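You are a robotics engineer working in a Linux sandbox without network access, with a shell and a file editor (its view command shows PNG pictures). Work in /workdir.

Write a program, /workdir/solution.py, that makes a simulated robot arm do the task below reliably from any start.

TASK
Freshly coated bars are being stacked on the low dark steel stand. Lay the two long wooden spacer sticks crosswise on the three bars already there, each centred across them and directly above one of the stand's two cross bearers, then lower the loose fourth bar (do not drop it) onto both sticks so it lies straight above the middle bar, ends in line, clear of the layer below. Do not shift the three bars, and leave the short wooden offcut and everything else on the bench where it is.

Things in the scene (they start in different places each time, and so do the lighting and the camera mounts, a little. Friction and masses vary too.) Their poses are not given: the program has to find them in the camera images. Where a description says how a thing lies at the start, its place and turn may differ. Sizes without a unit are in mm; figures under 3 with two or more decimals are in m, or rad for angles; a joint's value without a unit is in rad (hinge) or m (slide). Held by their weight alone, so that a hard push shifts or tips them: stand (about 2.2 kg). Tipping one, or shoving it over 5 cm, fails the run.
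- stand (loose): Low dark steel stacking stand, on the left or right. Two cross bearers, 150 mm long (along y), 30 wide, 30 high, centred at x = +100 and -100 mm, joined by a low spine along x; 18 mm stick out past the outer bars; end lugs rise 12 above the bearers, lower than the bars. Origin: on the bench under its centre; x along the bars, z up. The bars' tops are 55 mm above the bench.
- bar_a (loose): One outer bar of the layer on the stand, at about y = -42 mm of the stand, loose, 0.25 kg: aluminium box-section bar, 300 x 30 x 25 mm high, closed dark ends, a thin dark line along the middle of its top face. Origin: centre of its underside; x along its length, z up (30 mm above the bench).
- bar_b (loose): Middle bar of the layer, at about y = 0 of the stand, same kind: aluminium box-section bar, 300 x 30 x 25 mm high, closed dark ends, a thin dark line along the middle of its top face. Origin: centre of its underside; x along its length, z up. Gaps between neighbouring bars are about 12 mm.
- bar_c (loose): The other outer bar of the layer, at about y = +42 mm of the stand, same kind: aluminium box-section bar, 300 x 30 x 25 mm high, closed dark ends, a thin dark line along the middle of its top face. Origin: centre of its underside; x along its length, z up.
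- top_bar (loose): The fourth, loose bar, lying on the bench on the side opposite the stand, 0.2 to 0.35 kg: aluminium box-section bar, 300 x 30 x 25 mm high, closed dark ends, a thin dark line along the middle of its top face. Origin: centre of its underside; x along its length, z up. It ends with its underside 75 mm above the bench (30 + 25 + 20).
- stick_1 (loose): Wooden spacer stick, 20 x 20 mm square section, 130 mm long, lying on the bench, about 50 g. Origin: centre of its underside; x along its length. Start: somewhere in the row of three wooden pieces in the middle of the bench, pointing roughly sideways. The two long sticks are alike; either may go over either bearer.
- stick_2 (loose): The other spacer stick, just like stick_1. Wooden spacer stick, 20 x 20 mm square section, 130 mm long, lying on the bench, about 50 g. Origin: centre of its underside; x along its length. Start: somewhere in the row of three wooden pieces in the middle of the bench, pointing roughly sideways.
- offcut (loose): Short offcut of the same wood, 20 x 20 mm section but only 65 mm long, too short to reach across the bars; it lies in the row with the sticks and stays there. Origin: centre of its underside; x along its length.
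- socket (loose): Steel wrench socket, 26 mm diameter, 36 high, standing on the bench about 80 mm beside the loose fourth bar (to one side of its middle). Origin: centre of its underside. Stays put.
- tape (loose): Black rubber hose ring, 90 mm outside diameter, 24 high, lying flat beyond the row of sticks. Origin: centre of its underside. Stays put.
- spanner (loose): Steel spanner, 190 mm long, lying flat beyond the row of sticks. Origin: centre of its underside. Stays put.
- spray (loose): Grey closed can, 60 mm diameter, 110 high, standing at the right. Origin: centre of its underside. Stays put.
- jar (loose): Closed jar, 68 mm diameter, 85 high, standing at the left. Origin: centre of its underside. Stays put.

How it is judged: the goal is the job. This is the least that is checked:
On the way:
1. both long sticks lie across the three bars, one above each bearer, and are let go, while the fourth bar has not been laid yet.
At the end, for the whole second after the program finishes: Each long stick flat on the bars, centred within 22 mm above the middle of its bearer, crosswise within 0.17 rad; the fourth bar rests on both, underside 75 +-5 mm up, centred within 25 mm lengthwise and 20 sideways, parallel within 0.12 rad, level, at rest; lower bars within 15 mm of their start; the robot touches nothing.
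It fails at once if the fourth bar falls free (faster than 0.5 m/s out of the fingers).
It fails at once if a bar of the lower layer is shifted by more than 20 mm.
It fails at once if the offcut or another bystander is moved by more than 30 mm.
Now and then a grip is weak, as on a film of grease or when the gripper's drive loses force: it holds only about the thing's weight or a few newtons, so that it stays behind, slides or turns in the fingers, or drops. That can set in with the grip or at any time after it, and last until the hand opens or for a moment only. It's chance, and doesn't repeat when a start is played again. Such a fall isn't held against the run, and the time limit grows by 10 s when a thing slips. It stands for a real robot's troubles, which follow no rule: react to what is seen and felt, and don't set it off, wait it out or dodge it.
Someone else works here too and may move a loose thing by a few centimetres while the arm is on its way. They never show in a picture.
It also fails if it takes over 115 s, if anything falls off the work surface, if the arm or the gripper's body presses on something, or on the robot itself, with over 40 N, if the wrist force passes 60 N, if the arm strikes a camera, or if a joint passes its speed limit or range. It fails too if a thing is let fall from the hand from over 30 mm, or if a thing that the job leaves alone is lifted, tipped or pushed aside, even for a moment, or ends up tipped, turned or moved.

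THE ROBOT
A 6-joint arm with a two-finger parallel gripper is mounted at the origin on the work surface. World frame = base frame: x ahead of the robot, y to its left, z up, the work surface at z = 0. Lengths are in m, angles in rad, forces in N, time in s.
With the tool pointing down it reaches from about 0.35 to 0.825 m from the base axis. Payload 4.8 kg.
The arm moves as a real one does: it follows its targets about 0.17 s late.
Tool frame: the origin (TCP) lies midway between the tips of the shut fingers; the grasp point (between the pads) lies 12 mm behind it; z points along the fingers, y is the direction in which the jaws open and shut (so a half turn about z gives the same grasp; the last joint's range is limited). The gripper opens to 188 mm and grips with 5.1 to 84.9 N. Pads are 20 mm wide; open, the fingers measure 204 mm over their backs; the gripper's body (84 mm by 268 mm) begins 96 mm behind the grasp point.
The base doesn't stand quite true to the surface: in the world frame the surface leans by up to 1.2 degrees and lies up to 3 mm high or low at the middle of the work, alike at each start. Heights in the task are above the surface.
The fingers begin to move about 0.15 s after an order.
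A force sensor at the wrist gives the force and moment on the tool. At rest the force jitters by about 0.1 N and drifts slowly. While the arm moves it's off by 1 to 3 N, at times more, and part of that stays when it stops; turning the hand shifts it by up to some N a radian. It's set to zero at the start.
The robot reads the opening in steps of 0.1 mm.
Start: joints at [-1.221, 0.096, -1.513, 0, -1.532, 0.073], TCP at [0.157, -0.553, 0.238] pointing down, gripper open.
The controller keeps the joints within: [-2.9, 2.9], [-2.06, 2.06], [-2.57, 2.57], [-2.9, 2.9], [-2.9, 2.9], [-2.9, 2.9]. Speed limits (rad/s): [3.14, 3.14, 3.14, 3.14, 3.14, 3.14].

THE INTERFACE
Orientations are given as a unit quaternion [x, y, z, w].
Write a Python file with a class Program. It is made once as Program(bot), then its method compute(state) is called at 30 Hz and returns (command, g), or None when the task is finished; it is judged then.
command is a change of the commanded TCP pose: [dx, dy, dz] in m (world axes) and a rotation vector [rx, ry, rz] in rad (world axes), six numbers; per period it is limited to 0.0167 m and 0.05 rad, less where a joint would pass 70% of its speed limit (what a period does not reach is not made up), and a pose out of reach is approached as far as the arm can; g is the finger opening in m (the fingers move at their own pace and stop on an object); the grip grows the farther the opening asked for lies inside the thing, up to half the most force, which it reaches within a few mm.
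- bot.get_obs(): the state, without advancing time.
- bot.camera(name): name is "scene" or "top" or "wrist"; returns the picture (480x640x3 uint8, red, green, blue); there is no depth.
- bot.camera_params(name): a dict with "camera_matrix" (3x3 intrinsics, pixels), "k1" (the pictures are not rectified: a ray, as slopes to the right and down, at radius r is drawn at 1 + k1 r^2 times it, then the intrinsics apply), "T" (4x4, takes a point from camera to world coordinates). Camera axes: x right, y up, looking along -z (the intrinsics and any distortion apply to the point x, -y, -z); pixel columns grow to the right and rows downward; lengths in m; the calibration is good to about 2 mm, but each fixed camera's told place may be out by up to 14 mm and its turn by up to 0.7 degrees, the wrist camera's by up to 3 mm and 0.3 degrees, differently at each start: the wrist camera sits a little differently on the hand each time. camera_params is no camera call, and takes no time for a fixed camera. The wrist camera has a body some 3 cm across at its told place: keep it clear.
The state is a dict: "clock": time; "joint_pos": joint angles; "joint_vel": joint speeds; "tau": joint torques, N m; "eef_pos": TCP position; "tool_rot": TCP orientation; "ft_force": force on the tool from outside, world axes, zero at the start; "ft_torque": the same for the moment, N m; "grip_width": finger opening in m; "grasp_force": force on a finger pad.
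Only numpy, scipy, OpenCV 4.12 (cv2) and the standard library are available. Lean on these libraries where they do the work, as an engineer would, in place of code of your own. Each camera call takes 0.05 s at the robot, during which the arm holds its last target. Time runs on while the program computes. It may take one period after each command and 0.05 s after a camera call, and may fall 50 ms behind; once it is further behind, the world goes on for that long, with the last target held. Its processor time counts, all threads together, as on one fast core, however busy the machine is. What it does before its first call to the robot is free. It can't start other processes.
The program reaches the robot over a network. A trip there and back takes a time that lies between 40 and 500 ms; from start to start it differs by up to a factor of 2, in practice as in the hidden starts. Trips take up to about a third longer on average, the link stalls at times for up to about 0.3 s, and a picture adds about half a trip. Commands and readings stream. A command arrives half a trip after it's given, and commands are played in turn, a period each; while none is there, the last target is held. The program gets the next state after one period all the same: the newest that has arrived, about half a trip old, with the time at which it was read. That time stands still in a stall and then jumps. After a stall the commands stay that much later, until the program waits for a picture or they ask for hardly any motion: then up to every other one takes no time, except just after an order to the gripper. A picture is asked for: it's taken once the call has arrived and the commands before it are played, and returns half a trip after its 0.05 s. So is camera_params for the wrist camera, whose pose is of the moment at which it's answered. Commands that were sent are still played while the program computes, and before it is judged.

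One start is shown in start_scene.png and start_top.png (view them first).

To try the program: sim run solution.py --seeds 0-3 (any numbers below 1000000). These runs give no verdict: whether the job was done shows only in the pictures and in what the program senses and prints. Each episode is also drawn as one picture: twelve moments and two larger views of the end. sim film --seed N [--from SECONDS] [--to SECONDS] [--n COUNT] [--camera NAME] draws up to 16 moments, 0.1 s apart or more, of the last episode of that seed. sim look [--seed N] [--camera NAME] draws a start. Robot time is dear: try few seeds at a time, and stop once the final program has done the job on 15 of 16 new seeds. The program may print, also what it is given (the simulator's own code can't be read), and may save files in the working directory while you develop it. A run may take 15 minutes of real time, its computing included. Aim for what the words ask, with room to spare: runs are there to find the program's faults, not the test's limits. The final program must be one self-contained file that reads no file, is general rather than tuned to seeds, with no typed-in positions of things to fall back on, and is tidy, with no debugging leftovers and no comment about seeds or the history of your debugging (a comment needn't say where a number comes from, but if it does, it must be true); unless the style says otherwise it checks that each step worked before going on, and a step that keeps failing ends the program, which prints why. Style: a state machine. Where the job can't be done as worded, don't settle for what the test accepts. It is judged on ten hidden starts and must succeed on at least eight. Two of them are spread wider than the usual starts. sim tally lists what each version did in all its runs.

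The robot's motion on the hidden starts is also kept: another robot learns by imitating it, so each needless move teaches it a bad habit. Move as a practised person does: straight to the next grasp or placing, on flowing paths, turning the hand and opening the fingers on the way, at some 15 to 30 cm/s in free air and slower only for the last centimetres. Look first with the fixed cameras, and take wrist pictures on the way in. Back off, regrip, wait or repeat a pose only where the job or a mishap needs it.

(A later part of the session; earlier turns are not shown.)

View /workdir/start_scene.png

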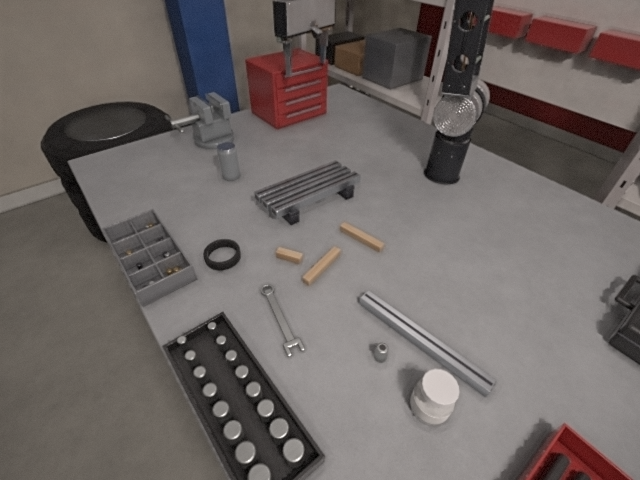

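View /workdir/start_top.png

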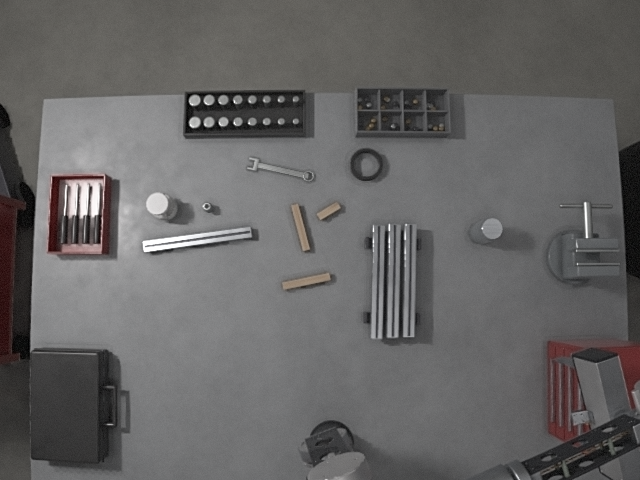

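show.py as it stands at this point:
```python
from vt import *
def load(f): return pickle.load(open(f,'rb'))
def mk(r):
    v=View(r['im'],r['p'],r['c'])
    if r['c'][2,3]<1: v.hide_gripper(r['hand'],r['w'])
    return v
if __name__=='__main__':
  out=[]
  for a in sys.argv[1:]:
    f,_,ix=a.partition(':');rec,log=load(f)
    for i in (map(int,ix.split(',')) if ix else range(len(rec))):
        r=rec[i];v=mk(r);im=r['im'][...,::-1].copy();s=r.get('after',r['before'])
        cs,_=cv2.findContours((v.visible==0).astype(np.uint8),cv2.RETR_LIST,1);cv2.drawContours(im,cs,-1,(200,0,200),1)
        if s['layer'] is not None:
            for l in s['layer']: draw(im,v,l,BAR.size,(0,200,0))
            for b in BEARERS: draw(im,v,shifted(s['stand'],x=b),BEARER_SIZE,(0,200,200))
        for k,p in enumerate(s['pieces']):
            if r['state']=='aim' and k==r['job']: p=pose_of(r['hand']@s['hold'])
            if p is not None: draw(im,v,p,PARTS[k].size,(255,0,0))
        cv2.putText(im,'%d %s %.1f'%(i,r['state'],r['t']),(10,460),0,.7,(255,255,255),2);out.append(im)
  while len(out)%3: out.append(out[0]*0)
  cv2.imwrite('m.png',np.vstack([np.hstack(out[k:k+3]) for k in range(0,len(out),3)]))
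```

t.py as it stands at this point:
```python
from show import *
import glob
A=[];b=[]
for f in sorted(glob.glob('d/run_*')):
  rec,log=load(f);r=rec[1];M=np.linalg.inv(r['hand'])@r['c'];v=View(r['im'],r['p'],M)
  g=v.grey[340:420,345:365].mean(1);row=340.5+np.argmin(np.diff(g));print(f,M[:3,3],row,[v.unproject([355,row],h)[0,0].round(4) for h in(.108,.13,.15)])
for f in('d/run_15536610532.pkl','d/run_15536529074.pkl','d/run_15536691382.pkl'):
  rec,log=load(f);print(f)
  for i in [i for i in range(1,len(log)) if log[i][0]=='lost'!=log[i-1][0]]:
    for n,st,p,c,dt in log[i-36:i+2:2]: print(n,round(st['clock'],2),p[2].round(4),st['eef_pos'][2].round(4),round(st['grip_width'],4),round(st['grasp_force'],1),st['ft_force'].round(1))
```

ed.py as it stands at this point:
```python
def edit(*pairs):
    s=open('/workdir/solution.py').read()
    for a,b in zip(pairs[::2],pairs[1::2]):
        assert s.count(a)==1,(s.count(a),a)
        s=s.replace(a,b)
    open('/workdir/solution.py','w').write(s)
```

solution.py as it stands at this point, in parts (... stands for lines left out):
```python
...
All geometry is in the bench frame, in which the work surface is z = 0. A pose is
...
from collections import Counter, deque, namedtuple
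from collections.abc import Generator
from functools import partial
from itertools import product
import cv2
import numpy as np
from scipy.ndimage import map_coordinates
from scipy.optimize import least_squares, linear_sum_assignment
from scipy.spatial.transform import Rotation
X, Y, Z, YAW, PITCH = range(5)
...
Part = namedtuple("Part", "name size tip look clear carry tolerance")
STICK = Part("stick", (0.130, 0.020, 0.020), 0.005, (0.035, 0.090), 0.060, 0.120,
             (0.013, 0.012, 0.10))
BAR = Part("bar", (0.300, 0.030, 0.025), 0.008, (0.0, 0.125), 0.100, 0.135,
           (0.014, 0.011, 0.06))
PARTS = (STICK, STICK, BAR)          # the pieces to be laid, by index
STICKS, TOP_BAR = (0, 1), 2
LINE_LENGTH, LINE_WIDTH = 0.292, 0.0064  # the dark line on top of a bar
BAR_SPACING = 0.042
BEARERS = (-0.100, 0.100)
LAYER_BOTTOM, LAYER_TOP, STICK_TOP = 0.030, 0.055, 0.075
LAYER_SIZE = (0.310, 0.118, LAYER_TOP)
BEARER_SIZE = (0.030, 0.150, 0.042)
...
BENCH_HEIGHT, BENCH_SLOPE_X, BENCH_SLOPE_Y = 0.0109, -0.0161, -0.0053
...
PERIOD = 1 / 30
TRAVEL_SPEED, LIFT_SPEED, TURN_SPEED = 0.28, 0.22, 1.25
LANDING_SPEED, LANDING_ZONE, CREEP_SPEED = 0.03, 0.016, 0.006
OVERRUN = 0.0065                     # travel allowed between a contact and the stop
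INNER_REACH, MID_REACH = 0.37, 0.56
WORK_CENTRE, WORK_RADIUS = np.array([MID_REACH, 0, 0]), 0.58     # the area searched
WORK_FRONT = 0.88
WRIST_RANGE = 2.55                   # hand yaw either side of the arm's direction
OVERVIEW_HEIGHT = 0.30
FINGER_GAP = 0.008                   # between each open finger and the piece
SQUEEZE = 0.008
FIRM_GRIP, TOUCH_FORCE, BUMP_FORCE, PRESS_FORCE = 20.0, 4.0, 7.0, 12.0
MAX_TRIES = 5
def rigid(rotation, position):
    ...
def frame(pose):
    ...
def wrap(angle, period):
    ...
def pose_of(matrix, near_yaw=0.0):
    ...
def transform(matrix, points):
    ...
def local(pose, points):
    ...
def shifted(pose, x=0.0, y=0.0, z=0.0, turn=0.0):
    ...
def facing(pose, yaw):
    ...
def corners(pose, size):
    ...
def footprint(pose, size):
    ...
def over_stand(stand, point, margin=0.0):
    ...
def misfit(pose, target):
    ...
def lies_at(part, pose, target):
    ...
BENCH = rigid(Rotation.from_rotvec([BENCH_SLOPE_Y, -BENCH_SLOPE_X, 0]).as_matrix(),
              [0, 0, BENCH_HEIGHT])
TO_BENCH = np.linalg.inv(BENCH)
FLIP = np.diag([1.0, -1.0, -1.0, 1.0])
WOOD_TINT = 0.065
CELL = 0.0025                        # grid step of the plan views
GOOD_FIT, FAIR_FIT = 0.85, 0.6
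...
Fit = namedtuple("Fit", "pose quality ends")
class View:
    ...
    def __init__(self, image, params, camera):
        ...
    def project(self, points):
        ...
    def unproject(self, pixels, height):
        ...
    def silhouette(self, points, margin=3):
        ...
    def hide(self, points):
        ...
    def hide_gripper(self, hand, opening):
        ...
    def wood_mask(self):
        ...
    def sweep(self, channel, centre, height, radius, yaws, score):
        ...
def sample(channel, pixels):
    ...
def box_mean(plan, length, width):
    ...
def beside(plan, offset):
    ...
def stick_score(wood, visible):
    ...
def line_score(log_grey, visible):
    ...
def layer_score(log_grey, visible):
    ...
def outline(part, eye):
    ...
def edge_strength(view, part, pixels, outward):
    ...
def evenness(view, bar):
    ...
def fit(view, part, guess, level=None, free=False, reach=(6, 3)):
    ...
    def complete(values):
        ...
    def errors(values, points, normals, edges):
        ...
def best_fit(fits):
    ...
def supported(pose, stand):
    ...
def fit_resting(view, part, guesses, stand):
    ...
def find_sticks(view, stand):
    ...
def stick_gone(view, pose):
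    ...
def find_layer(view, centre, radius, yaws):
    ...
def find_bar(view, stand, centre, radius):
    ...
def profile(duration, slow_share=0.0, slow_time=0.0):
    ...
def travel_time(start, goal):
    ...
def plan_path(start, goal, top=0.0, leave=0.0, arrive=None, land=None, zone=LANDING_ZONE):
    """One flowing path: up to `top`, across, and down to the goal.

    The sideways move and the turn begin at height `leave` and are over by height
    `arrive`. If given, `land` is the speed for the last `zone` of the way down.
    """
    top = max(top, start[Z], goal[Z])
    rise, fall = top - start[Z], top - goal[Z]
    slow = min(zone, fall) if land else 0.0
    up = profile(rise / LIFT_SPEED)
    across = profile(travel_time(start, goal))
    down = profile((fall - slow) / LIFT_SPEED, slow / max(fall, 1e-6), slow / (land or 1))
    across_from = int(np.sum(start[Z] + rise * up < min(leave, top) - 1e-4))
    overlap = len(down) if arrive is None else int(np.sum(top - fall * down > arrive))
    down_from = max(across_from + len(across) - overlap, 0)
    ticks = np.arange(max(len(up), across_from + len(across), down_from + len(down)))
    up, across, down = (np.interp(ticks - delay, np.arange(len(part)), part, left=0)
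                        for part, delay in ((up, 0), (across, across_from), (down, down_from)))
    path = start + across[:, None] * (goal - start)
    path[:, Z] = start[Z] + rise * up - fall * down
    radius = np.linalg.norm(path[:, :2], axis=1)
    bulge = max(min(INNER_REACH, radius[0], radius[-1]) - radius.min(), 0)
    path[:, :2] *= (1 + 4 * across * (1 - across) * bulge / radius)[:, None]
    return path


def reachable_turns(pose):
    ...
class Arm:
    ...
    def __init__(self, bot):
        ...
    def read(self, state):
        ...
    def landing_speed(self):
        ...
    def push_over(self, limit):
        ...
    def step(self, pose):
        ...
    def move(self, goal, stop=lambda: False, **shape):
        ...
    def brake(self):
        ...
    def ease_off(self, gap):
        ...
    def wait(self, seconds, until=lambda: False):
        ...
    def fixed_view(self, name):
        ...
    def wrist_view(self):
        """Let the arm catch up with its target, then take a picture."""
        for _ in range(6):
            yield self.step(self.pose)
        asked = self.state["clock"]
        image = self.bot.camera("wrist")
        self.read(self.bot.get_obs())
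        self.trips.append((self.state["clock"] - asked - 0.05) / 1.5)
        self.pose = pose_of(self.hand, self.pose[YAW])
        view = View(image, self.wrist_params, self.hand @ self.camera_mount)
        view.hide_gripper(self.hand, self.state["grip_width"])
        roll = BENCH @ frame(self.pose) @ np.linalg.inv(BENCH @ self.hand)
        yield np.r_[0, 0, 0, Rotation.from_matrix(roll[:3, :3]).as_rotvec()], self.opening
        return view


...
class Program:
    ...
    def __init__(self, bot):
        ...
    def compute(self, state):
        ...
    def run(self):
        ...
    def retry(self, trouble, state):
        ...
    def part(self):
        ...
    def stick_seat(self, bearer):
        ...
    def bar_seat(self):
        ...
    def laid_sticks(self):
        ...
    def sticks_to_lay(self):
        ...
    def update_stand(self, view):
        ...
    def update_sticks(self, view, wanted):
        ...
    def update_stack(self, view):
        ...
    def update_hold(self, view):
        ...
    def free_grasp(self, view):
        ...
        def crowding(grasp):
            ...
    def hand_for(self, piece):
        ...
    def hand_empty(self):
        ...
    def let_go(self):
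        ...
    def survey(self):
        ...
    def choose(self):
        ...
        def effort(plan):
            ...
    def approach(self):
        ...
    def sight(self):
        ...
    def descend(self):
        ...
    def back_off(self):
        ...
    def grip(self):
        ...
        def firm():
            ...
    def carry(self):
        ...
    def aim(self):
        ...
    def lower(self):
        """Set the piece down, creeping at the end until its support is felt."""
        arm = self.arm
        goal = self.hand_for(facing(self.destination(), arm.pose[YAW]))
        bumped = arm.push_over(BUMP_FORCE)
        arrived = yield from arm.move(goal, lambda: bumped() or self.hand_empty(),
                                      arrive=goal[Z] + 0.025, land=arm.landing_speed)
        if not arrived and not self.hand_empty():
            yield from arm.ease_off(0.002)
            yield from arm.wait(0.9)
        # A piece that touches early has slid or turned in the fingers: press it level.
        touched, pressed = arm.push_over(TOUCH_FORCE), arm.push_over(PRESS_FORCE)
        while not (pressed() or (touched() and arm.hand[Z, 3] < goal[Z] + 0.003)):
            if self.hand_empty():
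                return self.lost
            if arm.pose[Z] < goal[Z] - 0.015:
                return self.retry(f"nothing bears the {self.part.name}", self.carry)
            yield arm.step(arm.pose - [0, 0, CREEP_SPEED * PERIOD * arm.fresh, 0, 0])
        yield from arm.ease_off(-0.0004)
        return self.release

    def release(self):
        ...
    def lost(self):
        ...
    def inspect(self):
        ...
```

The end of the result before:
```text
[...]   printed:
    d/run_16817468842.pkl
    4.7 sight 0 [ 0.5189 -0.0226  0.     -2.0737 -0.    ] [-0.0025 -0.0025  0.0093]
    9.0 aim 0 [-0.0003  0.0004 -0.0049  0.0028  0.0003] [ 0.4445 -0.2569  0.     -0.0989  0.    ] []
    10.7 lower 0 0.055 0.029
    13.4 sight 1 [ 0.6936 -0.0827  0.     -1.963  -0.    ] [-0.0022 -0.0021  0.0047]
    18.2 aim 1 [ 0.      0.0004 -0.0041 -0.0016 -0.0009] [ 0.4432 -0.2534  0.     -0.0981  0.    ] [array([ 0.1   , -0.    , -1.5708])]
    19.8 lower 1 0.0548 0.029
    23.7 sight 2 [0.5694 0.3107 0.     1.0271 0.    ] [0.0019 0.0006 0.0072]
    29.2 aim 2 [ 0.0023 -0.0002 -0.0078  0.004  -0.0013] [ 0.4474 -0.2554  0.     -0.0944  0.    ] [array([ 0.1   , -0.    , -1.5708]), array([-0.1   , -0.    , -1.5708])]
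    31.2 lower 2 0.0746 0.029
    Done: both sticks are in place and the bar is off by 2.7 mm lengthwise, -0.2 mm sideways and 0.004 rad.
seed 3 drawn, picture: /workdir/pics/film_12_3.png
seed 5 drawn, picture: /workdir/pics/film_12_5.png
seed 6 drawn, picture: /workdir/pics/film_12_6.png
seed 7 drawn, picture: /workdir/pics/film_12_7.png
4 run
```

```bash
cd /workdir; cat > ends.py <<'E'
import cv2,numpy as np,sys
I=[cv2.imread(f)[675:] for f in sys.argv[1:]]
I=[np.hstack([i[:370,150:500],cv2.resize(i[100:347,700:1100],(600,370))]) for i in I]
for i,f in zip(I,sys.argv[1:]): cv2.putText(i,f.split('_')[-1][:-4],(360,25),0,.8,(0,255,255),2)
if len(I)%2:I.append(I[0]*0)
cv2.imwrite('m.png',np.vstack([np.hstack(I[k:k+2]) for k in range(0,len(I),2)]))
E
python3 ends.py pics/film_12_*.png
cat > t.py <<'E'
from show import *
rec,log=load('d/run_16817442763.pkl')
im=np.full((600,1900,3),255,np.uint8)
t=np.array([l[1]['clock'] for l in log]);p=np.array([l[1]['eef_pos'] for l in log]);f=np.array([l[1]['ft_force'][2] for l in log])
t,i=np.unique(t,return_index=True);p=p[i];f=f[i];v=np.linalg.norm(np.gradient(p,t,axis=0),axis=1)
for y,c in((v*1500,(255,0,0)),(p[:,2]*1500,(0,150,0)),(f*10+50,(0,0,255))): cv2.polylines(im,[np.c_[t*50,590-y].astype(np.int32)],False,c,1,cv2.LINE_AA)
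for k in(.1,.2,.3): cv2.line(im,(0,int(590-k*1500)),(1900,int(590-k*1500)),(200,200,200))
cv2.imwrite('m2.png',im)
E
python3 t.py
```

View /workdir/m.png

View /workdir/m2.png

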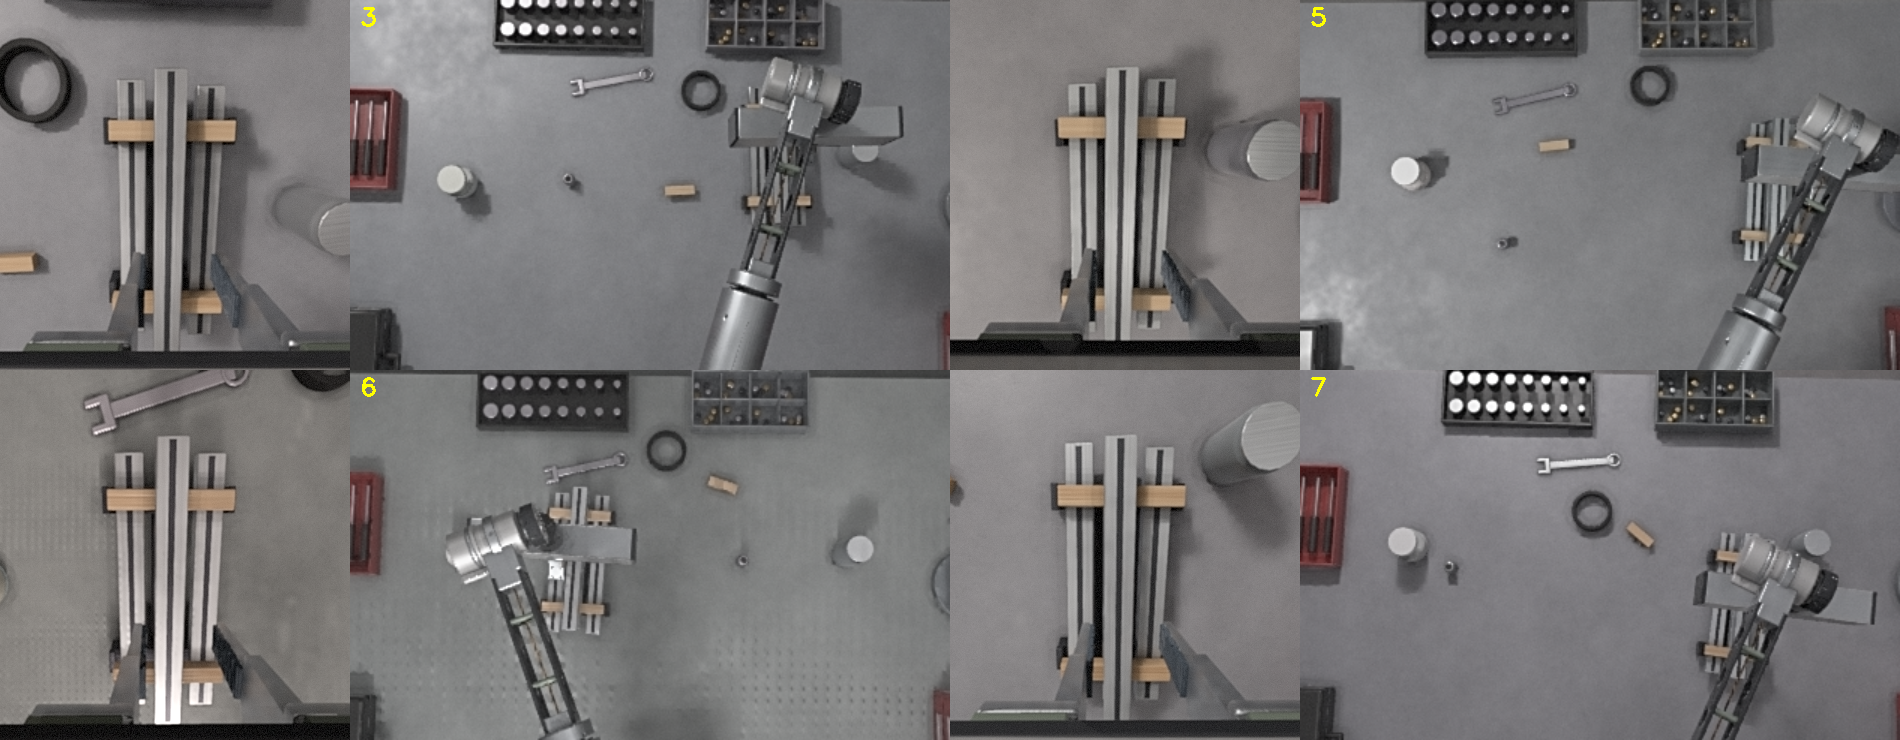

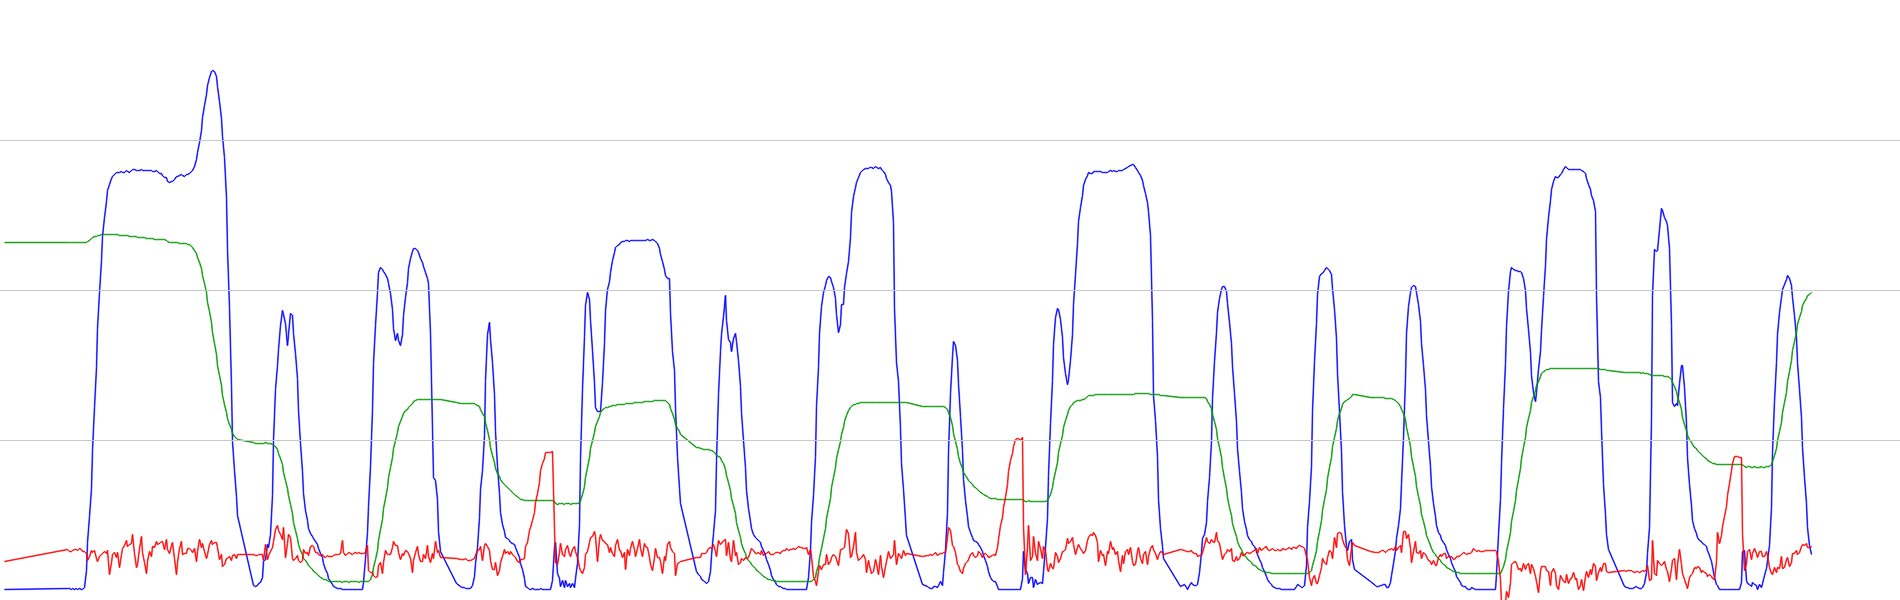

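```bash
cd /workdir; python3 - <<'E'
from ed import edit
edit('''[:, None]
    return path
''','''[:, None]
    steps = np.linalg.norm(np.diff(path[:, :3], axis=0), axis=1)
    times = np.r_[0, np.cumsum(np.maximum(steps / (TRAVEL_SPEED * PERIOD), 1))]
    ticks = np.linspace(0, times[-1], round(times[-1]) + 1)
    return np.column_stack([np.interp(ticks, times, column) for column in path.T])
''',"for _ in range(6):","for _ in range(7):",
"        yield from arm.ease_off(-0.0004)\n","        yield from arm.ease_off(0.0)\n        yield from arm.wait(0.1)\n")
E
cat > inject.py <<'E'

_Q=Program
class Program(_Q):
    done=None;left=0
    def compute(s,st):
        r=super().compute(st)
        if s.done is None: s.done=[]
        if r is None: return r
        if CUR[0]=='carry' and s.job not in s.done and s.arm.pose[2]>.1:
            y=abs(local(s.stand,s.arm.pose[:3])[1])
            if y<TRIG[len(s.done)]: s.done.append(s.job); s.left=4; print('inject',st['clock'])
        if s.left: s.left-=1; return r[0],s.part.size[1]+.002
        return r
E
(cat solution.py devtail.py inject.py; echo "TRIG=(.075,.01,.36)") > devi.py; sim run devi.py --seeds 8,9
```

```text
seed 8: ran (49.13 s, 0.97 s of it while the program computed)
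  peaks (forces smoothed over 0.04 s; joint_speed as a share of its limit): {'wrist_N': 16.39, 'joint_speed': 0.5}; upsets: ['stick_1 was moved 16 mm at 3.6 s']
  printed:
    d/run_16973641799.pkl
    4.5 sight 0 [ 0.4397 -0.0805  0.     -0.4895 -0.    ] [-0.004   0.0223  0.0116]
    inject 8.05
    8.8 s: the stick slipped out; trying again.
    10.0 s: the stick needs a closer look; trying again.
    10.0 sight 0 [ 0.3685  0.0963  0.     -2.8557 -0.    ] [ 0.1057  0.0264 -1.5073]
    12.5 sight 0 [0.3664 0.0945 0.     0.2815 0.    ] [-0.0026 -0.0011 -0.0044]
    17.3 aim 0 [ 0.0004  0.001  -0.0043 -0.0039 -0.0012] [0.3976 0.2492 0.     0.1238 0.    ] []
    18.8 lower 0 0.0584 0.024
    22.4 sight 1 [ 0.6453 -0.0974  0.     -0.286  -0.    ] [-0.0044  0.0081  0.014 ]
    inject 26.45
    27.4 aim 1 [-0.0001 -0.     -0.0046  0.      0.    ] [0.3976 0.2492 0.     0.1238 0.    ] [array([-0.1   , -0.    , -1.5708])]
    27.6 s: the stick slipped out; trying again.
    28.9 sight 1 [ 0.5067  0.2675  0.055  -1.4725 -0.    ] [-0.0021  0.0106 -0.0326]
    32.0 sight 2 [ 0.591  -0.2191  0.      0.2284  0.    ] [-0.0007  0.009   0.0149]
    inject 35.65
    36.5 s: the bar slipped out; trying again.
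    38.1 sight 2 [ 0.4892 -0.1221  0.      0.2295  0.    ] [-0.0246 -0.0701  0.0497]
    43.2 aim 2 [-0.0006  0.0001 -0.008  -0.001  -0.0011] [0.3957 0.2477 0.     0.1214 0.    ] [array([-0.1   , -0.    , -1.5708]), array([0.1106, 0.0046, 1.5452])]
    45.5 lower 2 0.0752 0.024
    Done: both sticks are in place and the bar is off by -1.3 mm lengthwise, -1.7 mm sideways and -0.001 rad.
seed 9: ran (66.16 s, 4.53 s of it while the program computed)
  peaks (forces smoothed over 0.04 s; joint_speed as a share of its limit): {'wrist_N': 12.5, 'joint_speed': 0.44}; upsets: ['stick_1 was moved 22 mm at 4.2 s']
  printed:
    d/run_16973723352.pkl
    5.0 sight 0 [ 0.4733 -0.0151  0.     -0.2941 -0.    ] [-0.0111 -0.0113  0.0122]
    inject 8.2833
    9.1 s: the stick slipped out; trying again.
    10.7 s: the stick is not where it was; trying again.
    10.7 s: a stick is not to be seen; trying again.
    15.7 sight 0 [ 0.5137 -0.0304  0.      1.37    0.    ] [0.002  0.     0.0071]
    20.3 aim 0 [ 0.0001 -0.0019 -0.0042 -0.0009 -0.0008] [ 0.5759 -0.2053  0.      0.1218  0.    ] []
    22.4 lower 0 0.0549 0.021
    25.4 sight 1 [0.463  0.0691 0.     2.2133 0.    ] [ 0.0092  0.0368 -0.0111]
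    inject 29.6583
    30.7 aim 1 [-0.0002 -0.     -0.0044  0.      0.0004] [ 0.5759 -0.2053  0.      0.1218  0.    ] [array([-0.1   ,  0.    , -1.5708])]
    30.9 s: the stick slipped out; trying again.
    32.2 sight 1 [ 0.6606 -0.2092  0.055   1.5113  0.    ] [-0.0136  0.0157 -0.1803]
    35.8 aim 1 [ 0.0014 -0.0021 -0.0046 -0.0021  0.0018] [ 0.5753 -0.209   0.      0.1195  0.    ] [array([-0.1   ,  0.    , -1.5708]), array([ 0.0836, -0.0141,  1.3896])]
    38.5 lower 1 0.0502 0.021
    42.3 sight 2 [0.5188 0.2755 0.     0.1534 0.    ] [-0.0167 -0.0058  0.0148]
    inject 46.0167
    46.9 s: the bar slipped out; trying again.
    48.6 s: the bar is not where it was; trying again.
    51.5 s: the bar is not where it was; trying again.
    54.1 s: a bar is not to be seen; trying again.
    56.4 s: a bar is not to be seen; trying again.
    59.3 s: a bar is not to be seen; trying again.
    61.6 s: a bar is not to be seen; trying again.
    Giving up after 5 tries: a bar is not to be seen.
seed 8 drawn, picture: /workdir/pics/film_14_8.png
seed 9 drawn, picture: /workdir/pics/film_14_9.png
2 run
```

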